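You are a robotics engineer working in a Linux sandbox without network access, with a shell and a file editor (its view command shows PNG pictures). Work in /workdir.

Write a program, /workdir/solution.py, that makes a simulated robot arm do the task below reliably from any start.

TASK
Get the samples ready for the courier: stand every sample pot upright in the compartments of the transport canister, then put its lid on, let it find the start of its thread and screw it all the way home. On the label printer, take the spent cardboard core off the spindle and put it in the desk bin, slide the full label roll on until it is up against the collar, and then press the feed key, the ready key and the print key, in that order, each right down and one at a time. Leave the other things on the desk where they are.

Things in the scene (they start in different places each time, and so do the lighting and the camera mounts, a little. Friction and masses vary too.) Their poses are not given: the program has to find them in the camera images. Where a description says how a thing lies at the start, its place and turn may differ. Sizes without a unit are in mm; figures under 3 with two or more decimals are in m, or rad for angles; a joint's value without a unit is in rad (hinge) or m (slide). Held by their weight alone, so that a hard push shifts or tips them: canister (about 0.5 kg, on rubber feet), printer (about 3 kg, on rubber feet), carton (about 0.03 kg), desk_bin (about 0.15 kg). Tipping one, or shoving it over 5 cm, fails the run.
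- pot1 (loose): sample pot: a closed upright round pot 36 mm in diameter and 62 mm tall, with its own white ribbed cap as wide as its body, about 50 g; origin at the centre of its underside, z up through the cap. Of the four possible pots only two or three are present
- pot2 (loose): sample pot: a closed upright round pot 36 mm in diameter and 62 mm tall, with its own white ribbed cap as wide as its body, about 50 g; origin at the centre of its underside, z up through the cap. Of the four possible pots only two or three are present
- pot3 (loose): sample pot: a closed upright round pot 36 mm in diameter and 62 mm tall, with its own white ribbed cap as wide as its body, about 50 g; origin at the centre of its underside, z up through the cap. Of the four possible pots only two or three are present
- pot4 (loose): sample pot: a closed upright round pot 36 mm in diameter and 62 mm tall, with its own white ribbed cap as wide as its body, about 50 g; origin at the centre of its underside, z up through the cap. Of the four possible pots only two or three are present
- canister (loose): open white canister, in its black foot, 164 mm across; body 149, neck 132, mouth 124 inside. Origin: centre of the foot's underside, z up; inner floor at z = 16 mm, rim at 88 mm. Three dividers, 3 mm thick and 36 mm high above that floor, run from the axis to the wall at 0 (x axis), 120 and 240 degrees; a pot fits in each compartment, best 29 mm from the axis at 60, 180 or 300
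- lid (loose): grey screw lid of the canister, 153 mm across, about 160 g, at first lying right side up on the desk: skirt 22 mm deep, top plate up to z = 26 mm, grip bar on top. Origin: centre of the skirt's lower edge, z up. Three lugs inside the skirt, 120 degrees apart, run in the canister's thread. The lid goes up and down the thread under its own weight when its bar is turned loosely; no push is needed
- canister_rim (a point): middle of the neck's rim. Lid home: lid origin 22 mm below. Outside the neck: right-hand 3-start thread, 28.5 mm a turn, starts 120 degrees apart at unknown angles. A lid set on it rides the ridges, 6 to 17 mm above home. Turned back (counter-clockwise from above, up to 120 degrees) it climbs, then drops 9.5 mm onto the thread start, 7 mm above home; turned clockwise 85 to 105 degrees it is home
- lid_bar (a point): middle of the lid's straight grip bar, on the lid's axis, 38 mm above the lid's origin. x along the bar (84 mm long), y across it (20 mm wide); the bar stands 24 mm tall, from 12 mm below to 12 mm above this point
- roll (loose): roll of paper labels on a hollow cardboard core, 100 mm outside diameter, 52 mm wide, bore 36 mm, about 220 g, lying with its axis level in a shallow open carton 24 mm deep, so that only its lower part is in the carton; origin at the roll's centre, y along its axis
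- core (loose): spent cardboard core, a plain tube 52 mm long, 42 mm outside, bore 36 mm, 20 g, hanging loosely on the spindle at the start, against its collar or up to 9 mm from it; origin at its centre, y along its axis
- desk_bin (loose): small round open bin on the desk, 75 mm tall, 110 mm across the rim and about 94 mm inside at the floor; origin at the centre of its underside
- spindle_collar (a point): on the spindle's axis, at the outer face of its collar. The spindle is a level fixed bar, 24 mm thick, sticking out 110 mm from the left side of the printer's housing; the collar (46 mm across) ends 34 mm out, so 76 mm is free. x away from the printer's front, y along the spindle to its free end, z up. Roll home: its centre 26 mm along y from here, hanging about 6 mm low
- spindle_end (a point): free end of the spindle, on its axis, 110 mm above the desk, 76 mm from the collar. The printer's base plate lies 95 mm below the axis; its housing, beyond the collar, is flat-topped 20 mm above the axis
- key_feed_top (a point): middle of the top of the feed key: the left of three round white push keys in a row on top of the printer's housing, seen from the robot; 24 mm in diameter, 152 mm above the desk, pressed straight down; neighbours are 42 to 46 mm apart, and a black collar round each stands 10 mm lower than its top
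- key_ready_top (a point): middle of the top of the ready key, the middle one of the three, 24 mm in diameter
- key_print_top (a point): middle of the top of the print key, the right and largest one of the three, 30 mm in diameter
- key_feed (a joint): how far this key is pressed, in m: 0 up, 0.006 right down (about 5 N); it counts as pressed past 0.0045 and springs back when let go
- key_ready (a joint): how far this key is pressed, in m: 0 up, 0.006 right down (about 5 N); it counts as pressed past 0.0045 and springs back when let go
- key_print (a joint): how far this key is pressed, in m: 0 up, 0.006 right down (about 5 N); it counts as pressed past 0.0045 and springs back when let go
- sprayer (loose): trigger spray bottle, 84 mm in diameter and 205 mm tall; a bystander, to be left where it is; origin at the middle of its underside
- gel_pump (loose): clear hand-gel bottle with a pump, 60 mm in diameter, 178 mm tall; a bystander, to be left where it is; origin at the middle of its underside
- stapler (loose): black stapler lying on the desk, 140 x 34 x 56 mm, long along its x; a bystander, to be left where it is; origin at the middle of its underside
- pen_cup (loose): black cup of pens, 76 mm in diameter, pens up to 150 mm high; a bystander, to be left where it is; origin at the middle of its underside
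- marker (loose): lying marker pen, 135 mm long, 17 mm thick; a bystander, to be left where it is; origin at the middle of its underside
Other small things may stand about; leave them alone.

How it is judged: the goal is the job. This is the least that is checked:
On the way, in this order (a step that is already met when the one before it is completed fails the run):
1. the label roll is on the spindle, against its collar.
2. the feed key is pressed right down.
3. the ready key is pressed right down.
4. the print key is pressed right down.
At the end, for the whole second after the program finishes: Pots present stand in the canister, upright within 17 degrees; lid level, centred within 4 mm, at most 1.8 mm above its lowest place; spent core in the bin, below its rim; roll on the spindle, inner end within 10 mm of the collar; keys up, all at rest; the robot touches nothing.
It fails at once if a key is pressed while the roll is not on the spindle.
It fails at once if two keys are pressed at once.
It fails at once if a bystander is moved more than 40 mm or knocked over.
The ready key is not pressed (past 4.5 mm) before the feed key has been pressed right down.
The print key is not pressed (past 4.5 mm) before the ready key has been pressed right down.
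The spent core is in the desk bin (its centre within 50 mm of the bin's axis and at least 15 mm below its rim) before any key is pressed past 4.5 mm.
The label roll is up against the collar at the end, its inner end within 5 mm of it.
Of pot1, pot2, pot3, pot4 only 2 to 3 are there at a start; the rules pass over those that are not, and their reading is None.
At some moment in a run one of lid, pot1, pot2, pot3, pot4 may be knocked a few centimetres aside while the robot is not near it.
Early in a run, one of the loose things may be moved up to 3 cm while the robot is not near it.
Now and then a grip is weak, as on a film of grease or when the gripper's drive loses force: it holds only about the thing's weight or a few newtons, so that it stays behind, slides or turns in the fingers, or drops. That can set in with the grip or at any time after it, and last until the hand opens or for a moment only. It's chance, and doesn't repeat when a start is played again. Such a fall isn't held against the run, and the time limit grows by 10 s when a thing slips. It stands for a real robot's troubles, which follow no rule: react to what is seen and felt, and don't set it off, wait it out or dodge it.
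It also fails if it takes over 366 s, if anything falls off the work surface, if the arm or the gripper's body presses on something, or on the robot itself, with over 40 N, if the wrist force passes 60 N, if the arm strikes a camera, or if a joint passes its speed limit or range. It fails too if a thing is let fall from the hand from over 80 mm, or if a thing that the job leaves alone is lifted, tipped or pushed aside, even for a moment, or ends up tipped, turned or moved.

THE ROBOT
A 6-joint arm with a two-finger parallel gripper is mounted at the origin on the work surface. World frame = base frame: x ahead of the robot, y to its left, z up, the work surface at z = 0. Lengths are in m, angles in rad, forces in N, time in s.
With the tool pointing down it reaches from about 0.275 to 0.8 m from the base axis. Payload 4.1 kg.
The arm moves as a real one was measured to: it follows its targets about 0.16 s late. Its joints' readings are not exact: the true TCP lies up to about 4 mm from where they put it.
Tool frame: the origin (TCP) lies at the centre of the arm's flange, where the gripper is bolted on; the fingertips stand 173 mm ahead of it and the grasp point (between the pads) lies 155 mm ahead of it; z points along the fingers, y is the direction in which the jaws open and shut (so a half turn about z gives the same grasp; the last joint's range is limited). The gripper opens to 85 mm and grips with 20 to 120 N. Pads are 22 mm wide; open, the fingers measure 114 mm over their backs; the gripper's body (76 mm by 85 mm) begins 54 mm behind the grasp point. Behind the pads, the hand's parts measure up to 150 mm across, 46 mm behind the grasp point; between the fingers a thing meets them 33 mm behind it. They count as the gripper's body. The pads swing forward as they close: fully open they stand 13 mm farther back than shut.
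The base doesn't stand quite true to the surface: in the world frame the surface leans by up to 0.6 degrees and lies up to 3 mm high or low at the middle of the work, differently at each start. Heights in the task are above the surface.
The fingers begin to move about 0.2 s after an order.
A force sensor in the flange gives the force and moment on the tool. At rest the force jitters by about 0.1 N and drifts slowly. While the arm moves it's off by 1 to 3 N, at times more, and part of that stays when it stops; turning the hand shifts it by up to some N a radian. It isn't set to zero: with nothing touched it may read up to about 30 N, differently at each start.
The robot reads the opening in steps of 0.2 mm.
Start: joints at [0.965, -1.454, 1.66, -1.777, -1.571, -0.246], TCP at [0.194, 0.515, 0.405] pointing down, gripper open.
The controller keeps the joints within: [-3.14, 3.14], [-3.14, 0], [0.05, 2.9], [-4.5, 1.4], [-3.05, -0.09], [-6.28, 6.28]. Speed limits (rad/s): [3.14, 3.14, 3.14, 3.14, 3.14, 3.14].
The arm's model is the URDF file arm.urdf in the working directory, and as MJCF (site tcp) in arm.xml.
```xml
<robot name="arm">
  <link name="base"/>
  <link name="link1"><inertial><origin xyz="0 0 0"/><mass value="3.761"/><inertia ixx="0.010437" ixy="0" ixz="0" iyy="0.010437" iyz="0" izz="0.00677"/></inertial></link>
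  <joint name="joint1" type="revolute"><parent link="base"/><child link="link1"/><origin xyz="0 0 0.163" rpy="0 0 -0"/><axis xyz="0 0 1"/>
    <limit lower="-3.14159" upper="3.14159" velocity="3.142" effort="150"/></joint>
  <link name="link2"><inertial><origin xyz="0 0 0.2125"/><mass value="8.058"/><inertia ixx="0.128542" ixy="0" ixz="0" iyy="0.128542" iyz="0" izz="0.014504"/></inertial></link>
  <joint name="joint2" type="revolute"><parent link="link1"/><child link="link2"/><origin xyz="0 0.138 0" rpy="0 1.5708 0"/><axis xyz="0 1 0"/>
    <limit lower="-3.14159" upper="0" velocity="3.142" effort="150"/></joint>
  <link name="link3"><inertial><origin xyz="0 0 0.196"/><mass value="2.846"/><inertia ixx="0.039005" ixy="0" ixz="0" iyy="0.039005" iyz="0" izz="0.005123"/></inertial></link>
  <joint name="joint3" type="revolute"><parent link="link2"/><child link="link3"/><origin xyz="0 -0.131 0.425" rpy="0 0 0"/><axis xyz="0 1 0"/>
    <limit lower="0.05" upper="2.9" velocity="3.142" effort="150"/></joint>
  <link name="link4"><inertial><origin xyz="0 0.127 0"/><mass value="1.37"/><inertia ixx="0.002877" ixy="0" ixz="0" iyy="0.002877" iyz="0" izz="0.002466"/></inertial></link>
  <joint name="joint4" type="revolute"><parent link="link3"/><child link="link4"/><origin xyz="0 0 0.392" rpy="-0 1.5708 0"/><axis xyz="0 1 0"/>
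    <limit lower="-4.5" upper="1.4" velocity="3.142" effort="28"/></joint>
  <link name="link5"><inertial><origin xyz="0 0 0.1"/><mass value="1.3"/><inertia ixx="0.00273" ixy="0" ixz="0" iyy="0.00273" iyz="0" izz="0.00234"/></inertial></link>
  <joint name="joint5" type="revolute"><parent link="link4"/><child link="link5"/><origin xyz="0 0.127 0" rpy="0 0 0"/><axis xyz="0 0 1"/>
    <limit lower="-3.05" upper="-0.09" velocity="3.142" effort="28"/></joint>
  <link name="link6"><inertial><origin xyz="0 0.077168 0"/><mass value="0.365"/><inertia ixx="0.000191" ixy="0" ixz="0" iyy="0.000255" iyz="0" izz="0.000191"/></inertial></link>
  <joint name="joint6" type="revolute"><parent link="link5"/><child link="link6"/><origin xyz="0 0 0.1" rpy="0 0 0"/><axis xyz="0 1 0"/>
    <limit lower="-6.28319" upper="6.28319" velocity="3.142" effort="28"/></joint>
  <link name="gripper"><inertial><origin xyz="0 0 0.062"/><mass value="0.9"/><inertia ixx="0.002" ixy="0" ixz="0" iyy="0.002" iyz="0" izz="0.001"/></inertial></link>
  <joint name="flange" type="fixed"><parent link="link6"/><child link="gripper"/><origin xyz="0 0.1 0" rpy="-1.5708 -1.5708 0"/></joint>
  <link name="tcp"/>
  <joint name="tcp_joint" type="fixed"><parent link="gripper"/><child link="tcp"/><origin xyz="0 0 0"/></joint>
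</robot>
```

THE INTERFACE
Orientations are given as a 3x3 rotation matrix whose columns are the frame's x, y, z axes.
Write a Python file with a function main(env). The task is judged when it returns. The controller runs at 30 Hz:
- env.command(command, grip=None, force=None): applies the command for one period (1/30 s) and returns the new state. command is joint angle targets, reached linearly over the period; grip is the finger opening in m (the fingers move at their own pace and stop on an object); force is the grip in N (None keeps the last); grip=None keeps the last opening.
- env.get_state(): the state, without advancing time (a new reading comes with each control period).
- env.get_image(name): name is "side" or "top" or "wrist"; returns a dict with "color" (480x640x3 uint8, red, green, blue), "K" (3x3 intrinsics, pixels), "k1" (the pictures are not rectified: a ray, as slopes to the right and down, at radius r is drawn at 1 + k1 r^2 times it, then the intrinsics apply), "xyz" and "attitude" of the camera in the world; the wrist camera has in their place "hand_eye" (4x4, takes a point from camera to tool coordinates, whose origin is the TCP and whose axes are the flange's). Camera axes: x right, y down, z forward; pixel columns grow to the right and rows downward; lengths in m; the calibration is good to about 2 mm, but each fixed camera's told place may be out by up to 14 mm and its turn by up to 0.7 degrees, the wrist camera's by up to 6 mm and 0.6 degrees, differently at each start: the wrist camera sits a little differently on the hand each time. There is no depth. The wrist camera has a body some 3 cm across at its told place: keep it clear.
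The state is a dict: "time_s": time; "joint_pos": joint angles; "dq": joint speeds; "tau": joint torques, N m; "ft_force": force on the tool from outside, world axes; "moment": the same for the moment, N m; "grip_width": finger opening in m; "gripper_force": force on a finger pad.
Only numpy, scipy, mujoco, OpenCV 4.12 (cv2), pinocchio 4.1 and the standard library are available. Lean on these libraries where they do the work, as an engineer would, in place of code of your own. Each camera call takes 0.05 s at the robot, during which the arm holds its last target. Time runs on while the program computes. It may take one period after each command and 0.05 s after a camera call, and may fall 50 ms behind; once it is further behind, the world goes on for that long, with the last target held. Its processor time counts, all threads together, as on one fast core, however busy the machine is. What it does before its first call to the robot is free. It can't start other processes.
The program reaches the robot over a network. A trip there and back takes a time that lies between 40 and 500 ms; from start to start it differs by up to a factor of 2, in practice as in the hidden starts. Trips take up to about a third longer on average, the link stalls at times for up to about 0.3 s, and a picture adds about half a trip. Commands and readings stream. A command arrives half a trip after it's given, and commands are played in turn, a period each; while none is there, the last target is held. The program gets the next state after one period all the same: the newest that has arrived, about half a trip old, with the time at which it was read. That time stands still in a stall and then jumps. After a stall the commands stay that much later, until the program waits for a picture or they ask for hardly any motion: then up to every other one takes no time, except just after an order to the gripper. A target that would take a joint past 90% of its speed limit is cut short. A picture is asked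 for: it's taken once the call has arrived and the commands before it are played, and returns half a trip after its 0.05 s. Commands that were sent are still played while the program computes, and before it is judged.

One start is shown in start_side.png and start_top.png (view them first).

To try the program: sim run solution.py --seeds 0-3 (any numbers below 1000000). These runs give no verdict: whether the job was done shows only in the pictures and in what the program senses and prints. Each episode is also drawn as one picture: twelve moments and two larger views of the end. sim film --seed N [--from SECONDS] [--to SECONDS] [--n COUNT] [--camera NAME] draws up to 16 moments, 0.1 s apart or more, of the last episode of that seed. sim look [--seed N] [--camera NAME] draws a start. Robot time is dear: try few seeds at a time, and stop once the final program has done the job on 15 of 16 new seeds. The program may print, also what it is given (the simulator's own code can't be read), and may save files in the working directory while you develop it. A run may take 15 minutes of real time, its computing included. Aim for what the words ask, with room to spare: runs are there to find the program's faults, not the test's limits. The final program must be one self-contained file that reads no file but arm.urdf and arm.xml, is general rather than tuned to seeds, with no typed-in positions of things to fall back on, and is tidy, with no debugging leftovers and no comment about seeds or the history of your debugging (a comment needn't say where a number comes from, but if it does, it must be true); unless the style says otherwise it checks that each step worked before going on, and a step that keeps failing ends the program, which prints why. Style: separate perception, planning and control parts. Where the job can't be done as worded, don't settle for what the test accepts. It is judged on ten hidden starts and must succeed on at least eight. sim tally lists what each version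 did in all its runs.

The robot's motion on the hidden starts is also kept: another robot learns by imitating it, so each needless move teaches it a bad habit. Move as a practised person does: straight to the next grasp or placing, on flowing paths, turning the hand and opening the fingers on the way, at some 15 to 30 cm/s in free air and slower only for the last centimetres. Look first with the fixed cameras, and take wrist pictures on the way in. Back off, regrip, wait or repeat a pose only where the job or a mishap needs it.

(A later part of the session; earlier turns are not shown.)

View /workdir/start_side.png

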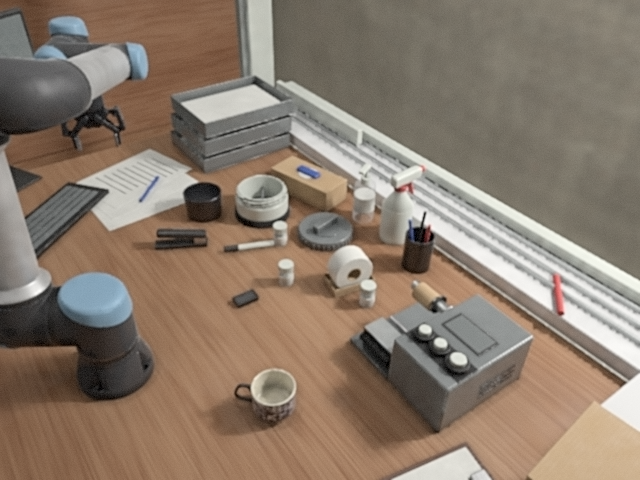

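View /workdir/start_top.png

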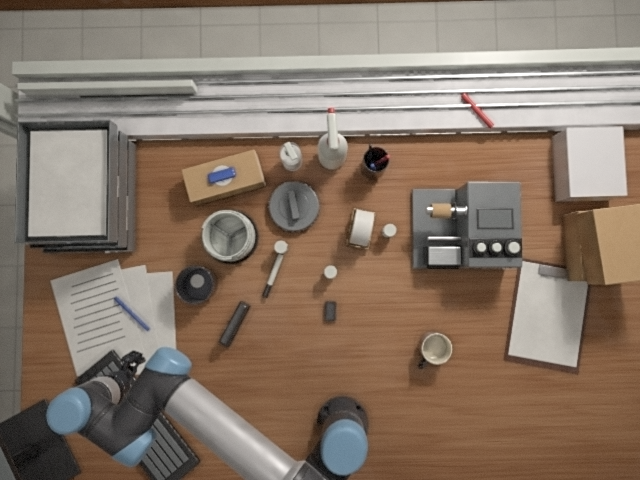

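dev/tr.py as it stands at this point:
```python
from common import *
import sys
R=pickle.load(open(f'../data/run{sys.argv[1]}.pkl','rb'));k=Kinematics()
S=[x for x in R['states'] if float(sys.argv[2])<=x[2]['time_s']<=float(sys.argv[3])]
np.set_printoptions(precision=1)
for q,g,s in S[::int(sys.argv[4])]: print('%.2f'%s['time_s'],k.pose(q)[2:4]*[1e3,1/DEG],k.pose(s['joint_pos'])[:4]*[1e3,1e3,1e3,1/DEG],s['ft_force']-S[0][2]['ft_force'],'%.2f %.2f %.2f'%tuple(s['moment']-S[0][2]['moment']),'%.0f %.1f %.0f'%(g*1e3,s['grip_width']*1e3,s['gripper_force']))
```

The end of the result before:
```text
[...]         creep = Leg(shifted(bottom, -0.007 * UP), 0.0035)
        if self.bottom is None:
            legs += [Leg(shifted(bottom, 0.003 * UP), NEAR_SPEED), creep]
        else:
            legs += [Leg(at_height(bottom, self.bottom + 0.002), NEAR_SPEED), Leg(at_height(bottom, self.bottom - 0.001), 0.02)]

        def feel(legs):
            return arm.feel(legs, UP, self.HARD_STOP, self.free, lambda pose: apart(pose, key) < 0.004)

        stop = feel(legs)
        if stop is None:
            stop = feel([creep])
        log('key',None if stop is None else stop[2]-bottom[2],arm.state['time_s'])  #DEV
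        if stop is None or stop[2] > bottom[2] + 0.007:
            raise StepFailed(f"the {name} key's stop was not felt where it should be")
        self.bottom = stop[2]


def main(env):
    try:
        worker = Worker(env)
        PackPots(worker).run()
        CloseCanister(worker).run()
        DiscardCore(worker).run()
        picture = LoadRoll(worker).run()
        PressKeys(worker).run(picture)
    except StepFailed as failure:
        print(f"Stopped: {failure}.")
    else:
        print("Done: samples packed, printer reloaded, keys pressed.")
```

```bash
cd /workdir/dev; python pics.py 20:0,1,2,t0; cat diff.py; cat pics.py; cat run.py; cd ..; sim film --seed 20 --from 1 --to 11 --n 16 --camera wrist
```

View /workdir/pics/a.png

```text
from common import *
import sys
ims=[]
for sd in sys.argv[1:]:
    T=[s['color'][100:390,110:570,::-1] for n,s in pickle.load(open(f'../data/run{sd}.pkl','rb'))['shots'] if n=='top']
    a,b=[cv2.GaussianBlur(t.astype('f4'),(0,0),.7) for t in (T[0],T[-1])]; b=b*np.median((a+1)/(b+1))
    im=np.hstack([T[-1],np.clip(128+3*(b-a),0,255).astype('u1')]); cv2.putText(im,sd,(5,20),0,.7,(0,0,255),2); ims.append(im)
sheet(ims,2,'a.png')
from common import *
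import sys
ims=[]
for a in sys.argv[1:]:
    sd,ix=a.split(':'); R=pickle.load(open(f'../data/run{sd}.pkl','rb'))
    for i in ix.split(','):
        im=([s for n,s in R['shots'] if n=='top'][int(i[1:])] if i[0]=='t' else R['pics'][int(i)][0])['color'][:,:,::-1].copy(); cv2.putText(im,f'{sd}:{i}',(5,20),0,.7,(0,255,255),2); ims.append(im)
sheet(ims,min(3,len(ims)),'a.png')
import sys,glob,subprocess,re,os
os.chdir('/workdir')
src=''.join(open(f).read() for f in sorted(glob.glob('parts/p*.py')))
extra=open(sys.argv[2]).read() if len(sys.argv)>2 else ''
open('dev/trial.py','w').write(src+open('dev/tail.py').read()+extra)
out=subprocess.run(['sim','run','dev/trial.py','--seeds',sys.argv[1]],capture_output=True,text=True); out=out.stdout+out.stderr
for l in out.splitlines():
    m=re.match(r'seed (\d+):',l)
    if m: seed=m.group(1)
    m=re.search(r'TAG (\d+)',l)
    if m:
        for e in ('pkl','log'): os.replace(f'data/r_{m.group(1)}.{e}',f'data/run{seed}.{e}')
        for x in open(f'data/run{seed}.log'):
            if x[0].isupper(): print('     ',x.rstrip())
    elif 'printed' not in l: print(l.replace('peaks (forces smoothed over 0.04 s; joint_speed as a share of its limit):',''))
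picture: /workdir/pics/part_0_20.png
```

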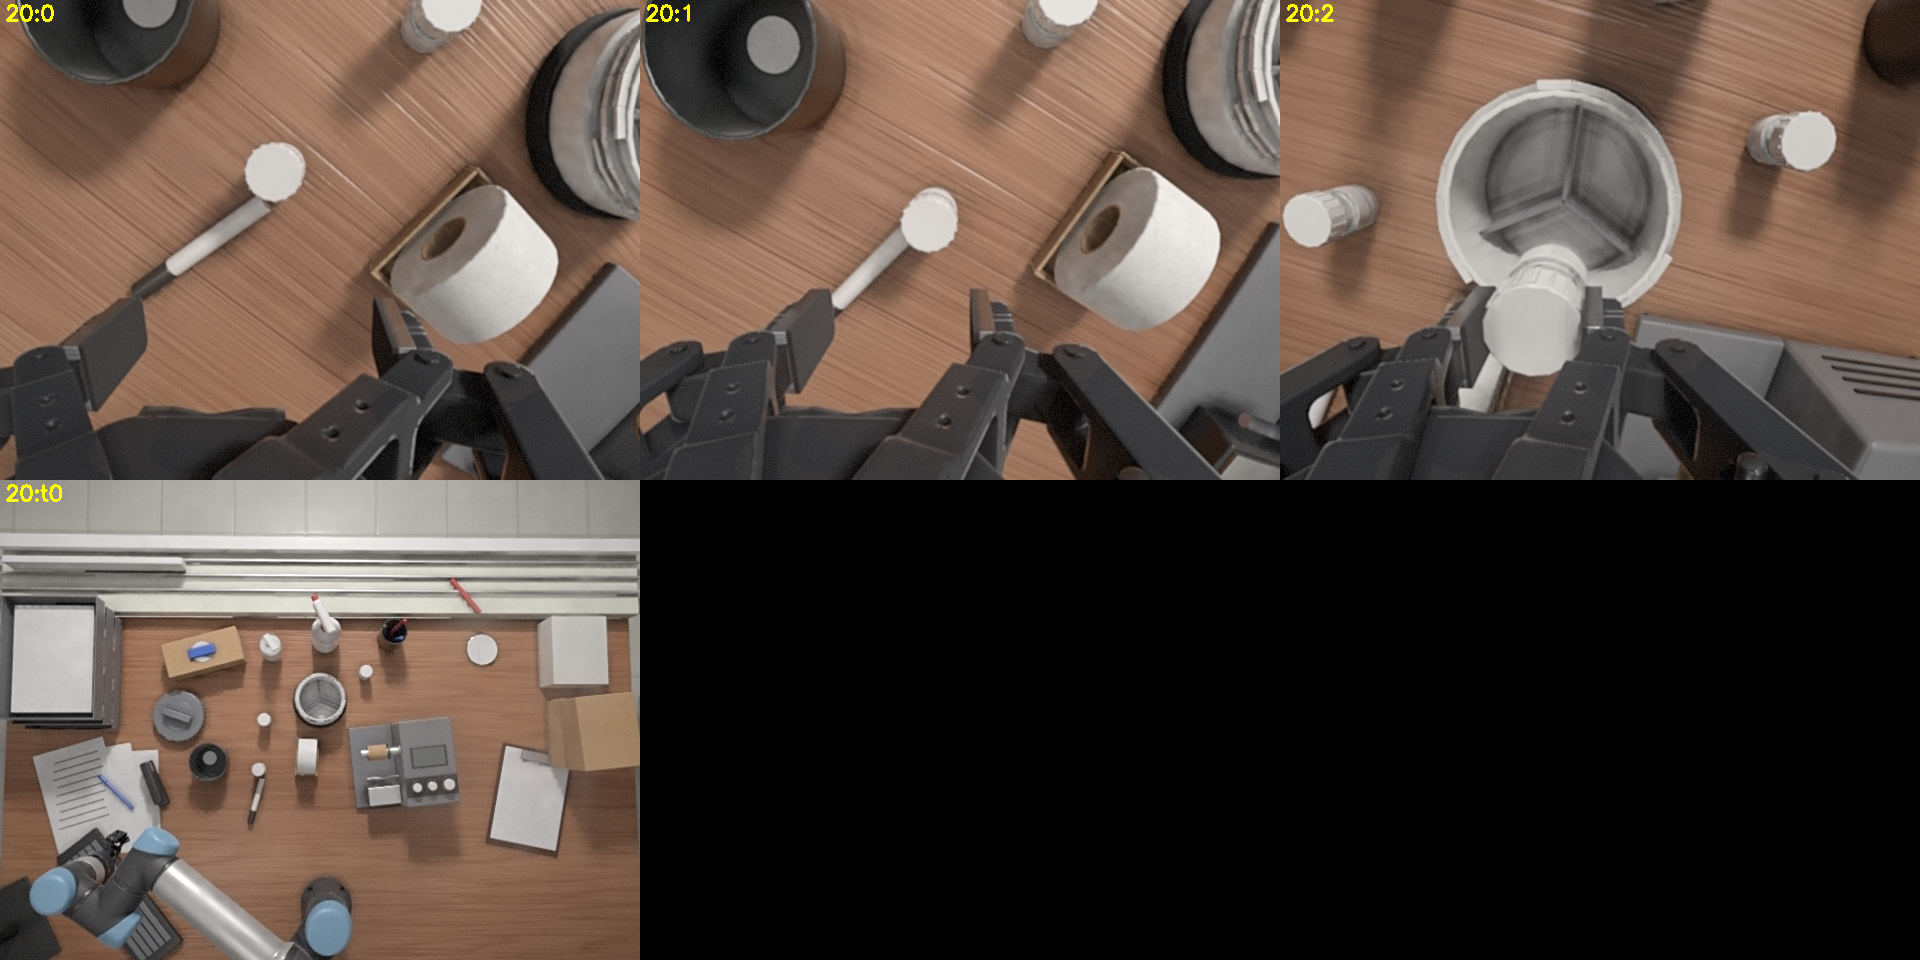

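View /workdir/pics/part_0_20.png

```bash
cd /workdir/dev; python tr.py 20 3.5 6.5 3
```

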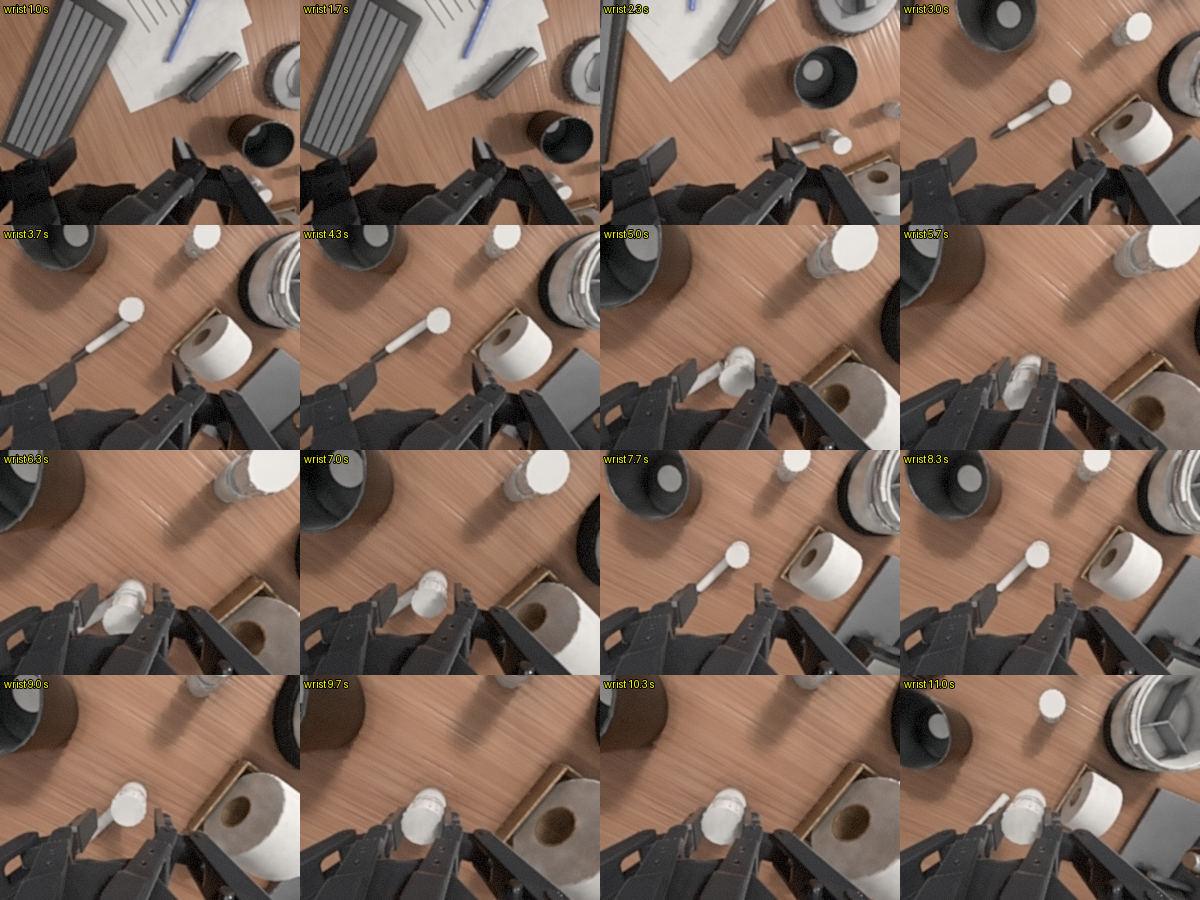

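```text
3.96 [179.9  39.4] [367.8 164.  180.   39.4] [0. 0. 0.] 0.00 0.00 0.00 54 85.0 0
4.06 [177.6  39.4] [367.8 164.  180.   39.4] [ 0.4  0.2 -0.1] -0.00 0.00 0.01 54 85.0 0
4.16 [168.2  39.4] [367.8 164.  180.   39.4] [ 0.4  0.1 -0. ] -0.00 0.00 0.01 54 85.0 0
4.26 [150.9  39.4] [367.8 164.  180.   39.4] [0.5 0.2 0. ] -0.01 0.01 0.01 54 85.0 0
4.36 [127.3  39.4] [368.3 164.4 178.9  39.4] [-0.1  0.2  0.8] -0.04 0.01 0.00 54 83.5 0
4.46 [104.7  39.4] [370.2 166.3 173.8  39.4] [-0.1 -0.2 -0.1] -0.04 0.05 -0.01 54 70.5 0
4.56 [85.9 39.4] [374.5 170.7 162.2  39.4] [0.3 0.1 1.4] -0.06 0.05 -0.01 54 56.1 0
4.65 [72.9 39.4] [380.5 176.9 145.4  39.4] [-0.6  0.5  0.4] -0.04 0.03 -0.01 54 54.1 0
4.76 [65.3 39.4] [388.6 185.4 121.8  39.4] [ 0.3  0.2 -0.3] 0.03 -0.02 -0.01 54 54.1 0
4.86 [59.  39.4] [394.2 191.6 101.2  39.4] [ 0.2  0.4 -1.2] 0.06 -0.05 -0.01 54 54.1 0
4.96 [57.  39.4] [396.7 194.6  84.2  39.4] [-0.6  0.1 -2. ] 0.05 -0.02 -0.01 54 54.1 0
5.06 [56.9 39.4] [397.5 195.6  72.6  39.4] [ 0.2 -0.6  0.6] -0.04 -0.06 -0.00 0 54.1 0
5.16 [56.9 39.4] [397.7 196.   64.5  39.4] [ 0.6 -0.4 -0.5] -0.03 -0.04 -0.01 0 54.1 0
5.26 [56.9 39.4] [397.8 196.   59.7  39.4] [-0.3  0.1 -0.6] -0.02 -0.04 -0.01 0 54.1 0
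5.36 [56.9 39.4] [397.8 196.   57.7  39.4] [ 0.  -0.1 -0. ] -0.05 -0.03 0.00 0 54.1 0
5.46 [56.9 39.4] [397.8 196.1  57.2  39.4] [0.1 0.  0.1] -0.04 -0.05 -0.01 0 49.3 0
5.56 [56.9 39.4] [397.9 196.1  57.   39.4] [ 0.   0.1 -0. ] -0.02 -0.03 0.01 0 34.6 0
5.66 [56.9 39.4] [398.  196.1  57.2  39.4] [-1.6  0.3  5.4] -0.04 0.37 -0.01 0 29.5 21
5.76 [56.9 39.4] [398.  196.1  57.2  39.4] [-1.2  0.5  5.3] -0.04 0.36 -0.01 54 29.5 21
5.86 [56.9 39.4] [398.  196.1  57.2  39.4] [-1.4  0.6  5.3] -0.04 0.37 -0.02 54 29.5 21
5.96 [56.9 39.4] [398.  196.1  57.2  39.4] [-1.2  0.2  5.3] -0.04 0.37 -0.01 54 29.5 21
6.06 [56.9 39.4] [398.  196.1  57.2  39.4] [-1.2  0.2  5.2] -0.04 0.36 -0.02 54 29.5 21
6.16 [56.9 39.4] [398.  196.1  57.2  39.4] [-0.4  0.5  1.3] -0.02 0.08 -0.01 54 30.1 11
6.26 [56.9 39.4] [397.8 196.1  56.9  39.4] [-0.1  0.7  0.1] -0.00 0.01 0.00 54 44.0 0
6.36 [57.  39.4] [397.8 196.1  56.9  39.4] [-0.   0.4  0.2] -0.01 -0.00 0.00 54 53.9 0
6.46 [59.7 39.4] [397.8 196.1  56.9  39.4] [0.  0.5 0.1] -0.00 -0.00 0.01 54 54.1 0
```

```bash
cd /workdir/dev; cat common.py | head -40; cat drops.py; cat > t20.py <<'E'
from common import *
T=[s['color'][:,:,::-1] for n,s in pickle.load(open('../data/run20.pkl','rb'))['shots'] if n=='top']
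ims=[cv2.resize(t[275:355,230:290],None,fx=8,fy=8,interpolation=cv2.INTER_CUBIC) for t in (T[0],T[-1])]
for im in ims: im[::80]=255; im[:,::80]=255
sheet(ims,2,'a.png')
E
python t20.py; cd ..; python dev/run.py 14,16 dev/drops.py
```

View /workdir/pics/a.png

```text
import pickle,glob,cv2,numpy as np,time
src=''.join(open(f).read() for f in sorted(glob.glob('/workdir/parts/p*.py')))
open('/workdir/dev/built.py','w').write(src)
from built import *
np.set_printoptions(precision=4,suppress=True,linewidth=170)
def tops():
    out=[]
    for i in range(8): out.append((i,pickle.load(open(f'/workdir/data/s{i}.pkl','rb'))['top']))
    for f in sorted(glob.glob('/workdir/data/look/top_*.png')):
        s=dict(out[4][1]); s['color']=cv2.imread(f)[:,:,::-1].copy(); out.append((int(f[-7:-4]),s))
    return out
def sheet(ims,n,name):
    ims=list(ims)
    while len(ims)%n: ims.append(ims[0]*0)
    cv2.imwrite('/workdir/pics/'+name,np.vstack([np.hstack(ims[i:i+n]) for i in range(0,len(ims),n)]))
def P(sd,i):
    R=pickle.load(open(f'/workdir/data/run{sd}.pkl','rb'))
    sh,F,pose,w=R['pics'][i]; p=Picture(sh,F)
    for s in finger_shapes(w): p.hide(placed(s,pose))
    return p,pose
def over(p,parts,S=3,size=640):
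    im=cv2.resize(p.color[:,:,::-1].astype('u1'),None,fx=S,fy=S,interpolation=cv2.INTER_CUBIC)
    for V,c in zip(parts,((0,255,0),(0,0,255),(255,0,0))):
        u=cv2.convexHull(((p.project(V)+.5)*S-.5).round().astype('i4'));cv2.polylines(im,[u],True,c,1)
    return cv2.getRectSubPix(im,(size,size),tuple(np.round((u[:,0].max(0)+u[:,0].min(0))/2)+.5))

_take=Worker.take; _step=Arm.step; D=dict(arm=None,n=0,done=set())
def take(self,thing,*a,**k):
    _take(self,thing,*a,**k); sc=self.scene
    kind='lid' if thing is sc.lid else 'core' if thing is sc.core else 'roll' if thing is sc.roll else 'pot'
    v=int(abs(sc.first_view.eye[0])*1e8)%3
    D['arm']=None
    if kind not in D['done']:
        D['arm']=(kind,dict(pot=(.05,.09,.03),lid=(.01,.1,.002),core=(.03,.09,.16),roll=(.002,.03,.05))[kind][v])
def step(self,pose=None):
    if D['arm'] and self.held_width is not None and apart(self.pose,self.gripped_at)>D['arm'][1]:
        print('FORCED',D['arm'],self.state['time_s']); D['done'].add(D['arm'][0]); D['arm']=None; D['n']=7; D['w']=self.held_width
    if D['n']:
        D['n']-=1; o=self.opening; self.opening=D['w']+.004; _step(self,pose); self.opening=o
    else: _step(self,pose)
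Worker.take=take; Arm.step=step
seed 14: ran (86.59 s, 2.97 s of it while the program computed)
   {'wrist_N': 7.02, 'joint_speed': 0.54}
      FORCED ('pot', 0.09) 6.7833
      SLIP [0.5046 0.3576 0.1848 0.1696 0.0001] [0.1177 0.1457 0.1271 0.3549 0.0001] 7.8083
      Packing a pot: the grip gave way.
      Packing a pot: the fingers missed.
      STAND [ 0.3869  0.2488  0.0214 -0.8999  0.    ] [ 0.3869  0.1688  0.0233 -0.8999  0.    ]
      Packing a pot: it had toppled.
      STAND [ 0.3778  0.1617  0.0253 -2.4686 -0.5585] [ 0.3778  0.1617  0.0473 -2.4686  1.0123]
      Packing a pot: it had toppled.
      FORCED ('lid', 0.1) 57.25
      SLIP [ 0.6493  0.1552  0.2879 -1.7017 -0.    ] [-0.0683  0.1839  0.2369  0.     -0.    ] 58.2833
      Putting the lid on: the grip gave way.
      Putting the lid on: the lid was not where it was expected.
      Putting the lid on: the fingers missed.
      Putting the lid on: the fingers missed.
      Putting the lid on: the fingers missed.
      Putting the lid on: the lid was not where it was expected.
      Stopped: putting the lid on keeps failing: the lid was not where it was expected.
      End 84.5417
seed 16: ran (100.85 s, 2.79 s of it while the program computed)
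   {'wrist_N': 5.86, 'joint_speed': 0.72}
      FORCED ('pot', 0.09) 6.6
      SLIP [ 0.5827  0.1089  0.1603  1.9199 -0.    ] [ 0.0767 -0.1635  0.1033 -0.1638 -0.    ] 7.6
      Packing a pot: the grip gave way.
      STAND [ 0.6207  0.1344  0.024  -1.5115  0.    ] [ 0.4607  0.1344  0.0254 -1.5115  0.    ]
      Packing a pot: it had toppled.
      STAND [ 0.4727  0.1347  0.0274 -3.0751  0.7854] [ 0.4727  0.1347  0.0494 -3.0751 -0.7854]
      Packing a pot: it had toppled.
      SLIP [ 0.4795  0.1347  0.0604 -2.726  -0.0003] [ 0.0001  0.      0.0001  0.     -0.0003] 47.1083
      Packing a pot: the grip gave way.
      FORCED ('lid', 0.1) 62.1
      SLIP [ 0.6658  0.0406  0.2942 -2.5918 -0.    ] [ 0.0342 -0.2037  0.2419 -0.     -0.    ] 63.1417
      Putting the lid on: the grip gave way.
      Putting the lid on: the lid was not where it was expected.
      Putting the lid on: the lid was not where it was expected.
      Putting the lid on: the lid was not where it was expected.
      Putting the lid on: the lid was not where it was expected.
      Putting the lid on: the lid was not where it was expected.
      Stopped: putting the lid on keeps failing: the lid was not where it was expected.
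      End 98.9
seed 14 drawn, picture: /workdir/pics/film_47_14.png
seed 16 drawn, picture: /workdir/pics/film_47_16.png
2 run
```

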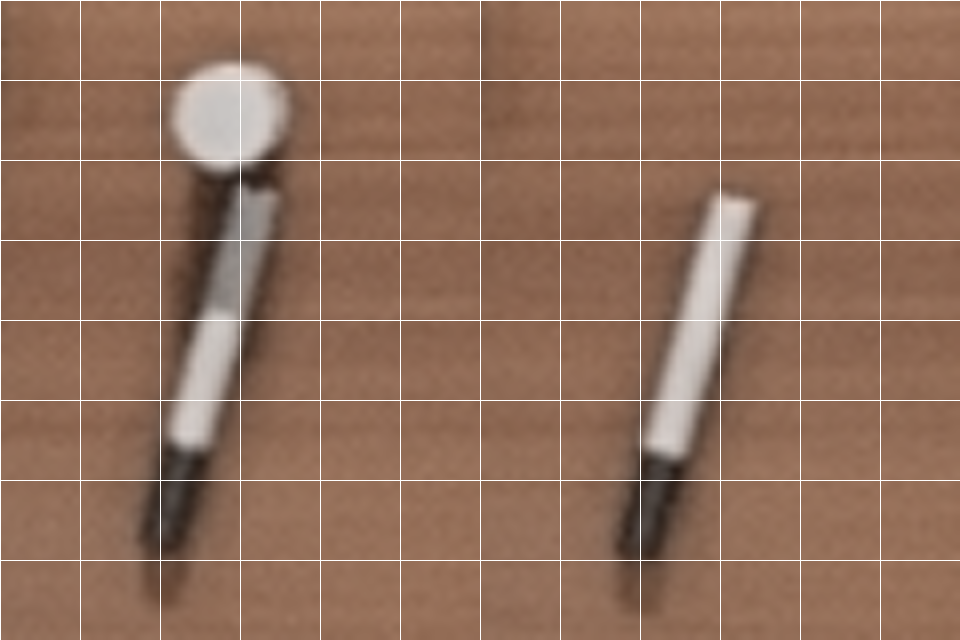

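View /workdir/pics/film_47_14.png

View /workdir/pics/film_47_16.png

```bash
cd /workdir; for s in 14 16; do sed -n "/FORCED ('lid'/,\$p" data/run$s.log; done; cat dev/tail.py; cat dev/tr.py
```

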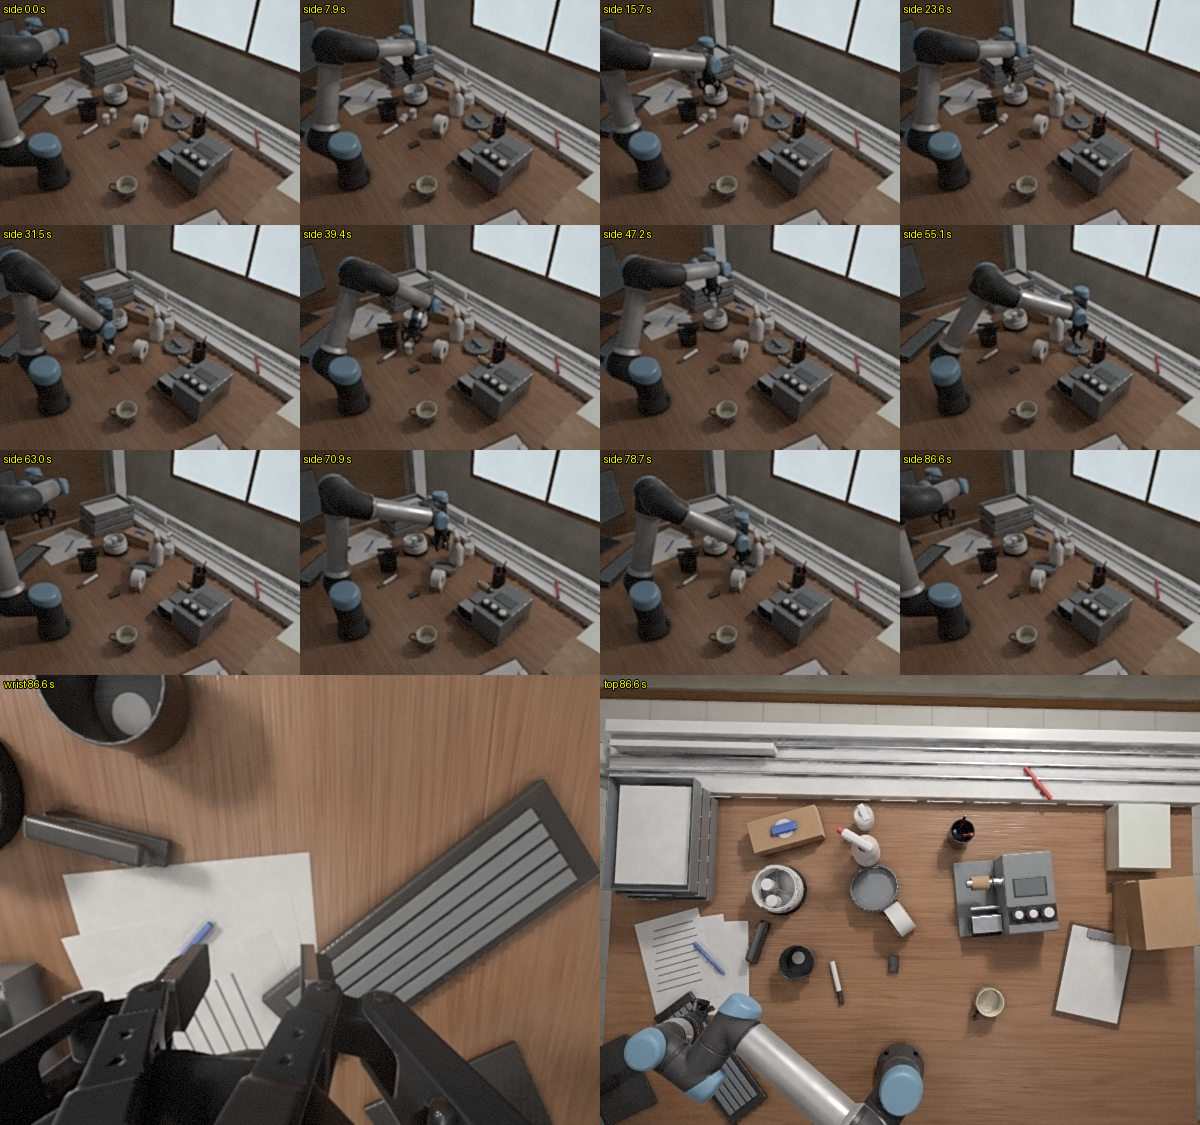

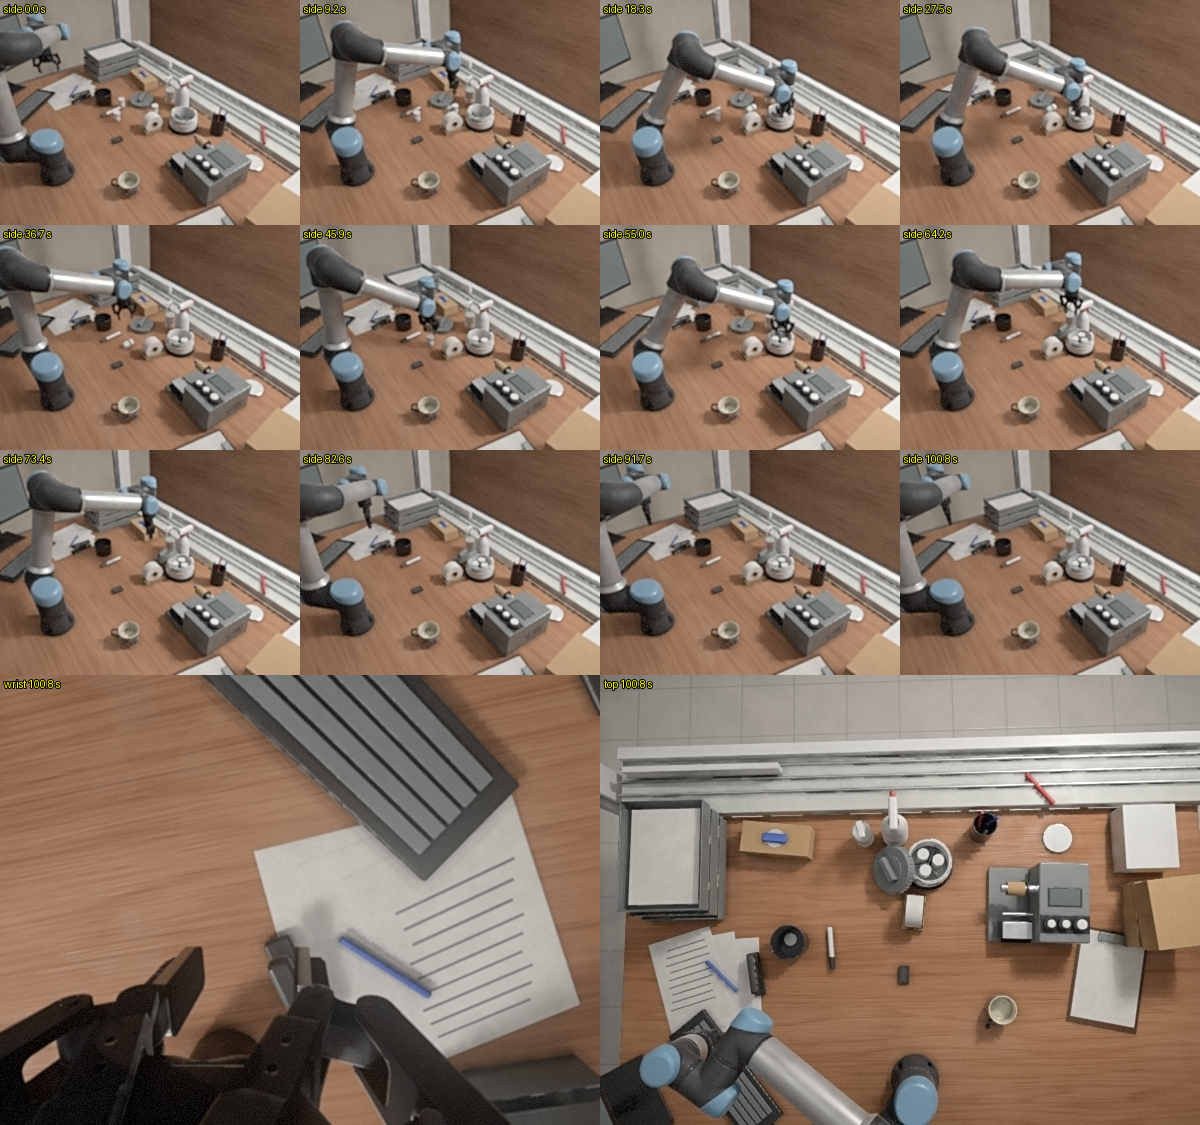

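```text
FORCED ('lid', 0.1) 57.25
SLIP [ 0.6493  0.1552  0.2879 -1.7017 -0.    ] [-0.0683  0.1839  0.2369  0.     -0.    ] 58.2833
Putting the lid on: the grip gave way.
look 15 60.1167 [ 0.6532  0.1849  0.2533 -1.7017  0.    ]
Putting the lid on: the lid was not where it was expected.
look 16 66.8083 [ 0.5635  0.1296  0.2114 -1.405   0.    ]
lid [0.5627 0.0982 0.0358] 0.7042 0.5223
grip 0.0 0.0 68.9833
Putting the lid on: the fingers missed.
look 17 71.625 [ 0.5606  0.1281  0.1822 -1.501   0.    ]
lid [0.563  0.0976 0.0363] 0.6186 0.4859
grip 0.0 0.0 73.7917
Putting the lid on: the fingers missed.
look 18 76.4 [ 0.5528  0.1258  0.1822 -1.2217  0.    ]
lid [0.5618 0.0978 0.0379] 0.6652 0.4817
grip 0.0 0.0 78.5667
Putting the lid on: the fingers missed.
look 19 81.25 [ 0.5633  0.1278  0.2114 -1.6232  0.    ]
lid [0.5671 0.0913 0.0459] 0.3708 0.5234
Putting the lid on: the lid was not where it was expected.
Stopped: putting the lid on keeps failing: the lid was not where it was expected.
End 84.5417
FORCED ('lid', 0.1) 62.1
SLIP [ 0.6658  0.0406  0.2942 -2.5918 -0.    ] [ 0.0342 -0.2037  0.2419 -0.     -0.    ] 63.1417
Putting the lid on: the grip gave way.
look 16 64.8667 [ 0.6913  0.0562  0.1857 -2.5918  0.    ]
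Putting the lid on: the lid was not where it was expected.
look 17 72.3333 [ 0.6993  0.0393  0.1856 -3.4121  0.    ]
Putting the lid on: the lid was not where it was expected.
look 18 79.9083 [ 0.6985  0.0374  0.1856 -3.4907  0.    ]
Putting the lid on: the lid was not where it was expected.
look 19 87.4667 [ 0.6994  0.0394  0.1856 -3.4208  0.    ]
Putting the lid on: the lid was not where it was expected.
look 20 95.0167 [ 0.7     0.0415  0.1856 -3.3423  0.    ]
Putting the lid on: the lid was not where it was expected.
Stopped: putting the lid on keeps failing: the lid was not where it was expected.
End 98.9

REC=dict(pics=[],states=[],shots=[])
_main=main
W=[]; _wi=Worker.__init__
def _w(s,e): _wi(s,e); W.append(s)
Worker.__init__=_w
class Rec:
    def __init__(s,e): s.e=e; s.get_state=e.get_state
    def command(s,q,grip=None,force=None):
        st=s.e.command(q,grip=grip,force=force); REC['states'].append((q,grip,st)); return st
    def get_image(s,n):
        im=s.e.get_image(n); REC['shots'].append((n,im)); return im
def main(env):
    import pickle,traceback,io,contextlib
    buf=io.StringIO()
    with contextlib.redirect_stdout(buf):
        try: _main(Rec(env)); print('End',W[0].arm.state['time_s']); W[0].survey()
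        except BaseException: print(traceback.format_exc())
    top=[i for n,i in REC['shots'] if n=='top'][0]
    tag='%06d'%(int(abs(top['xyz'][0])*1e8)%1000000)
    pickle.dump(REC,open(f'data/r_{tag}.pkl','wb')); open(f'data/r_{tag}.log','w').write(buf.getvalue())
    print('TAG',tag)
from common import *
import sys
R=pickle.load(open(f'../data/run{sys.argv[1]}.pkl','rb'));k=Kinematics()
S=[x for x in R['states'] if float(sys.argv[2])<=x[2]['time_s']<=float(sys.argv[3])]
np.set_printoptions(precision=1)
for q,g,s in S[::int(sys.argv[4])]: print('%.2f'%s['time_s'],k.pose(q)[2:4]*[1e3,1/DEG],k.pose(s['joint_pos'])[:4]*[1e3,1e3,1e3,1/DEG],s['ft_force']-S[0][2]['ft_force'],'%.2f %.2f %.2f'%tuple(s['moment']-S[0][2]['moment']),'%.0f %.1f %.0f'%(g*1e3,s['grip_width']*1e3,s['gripper_force']))
```

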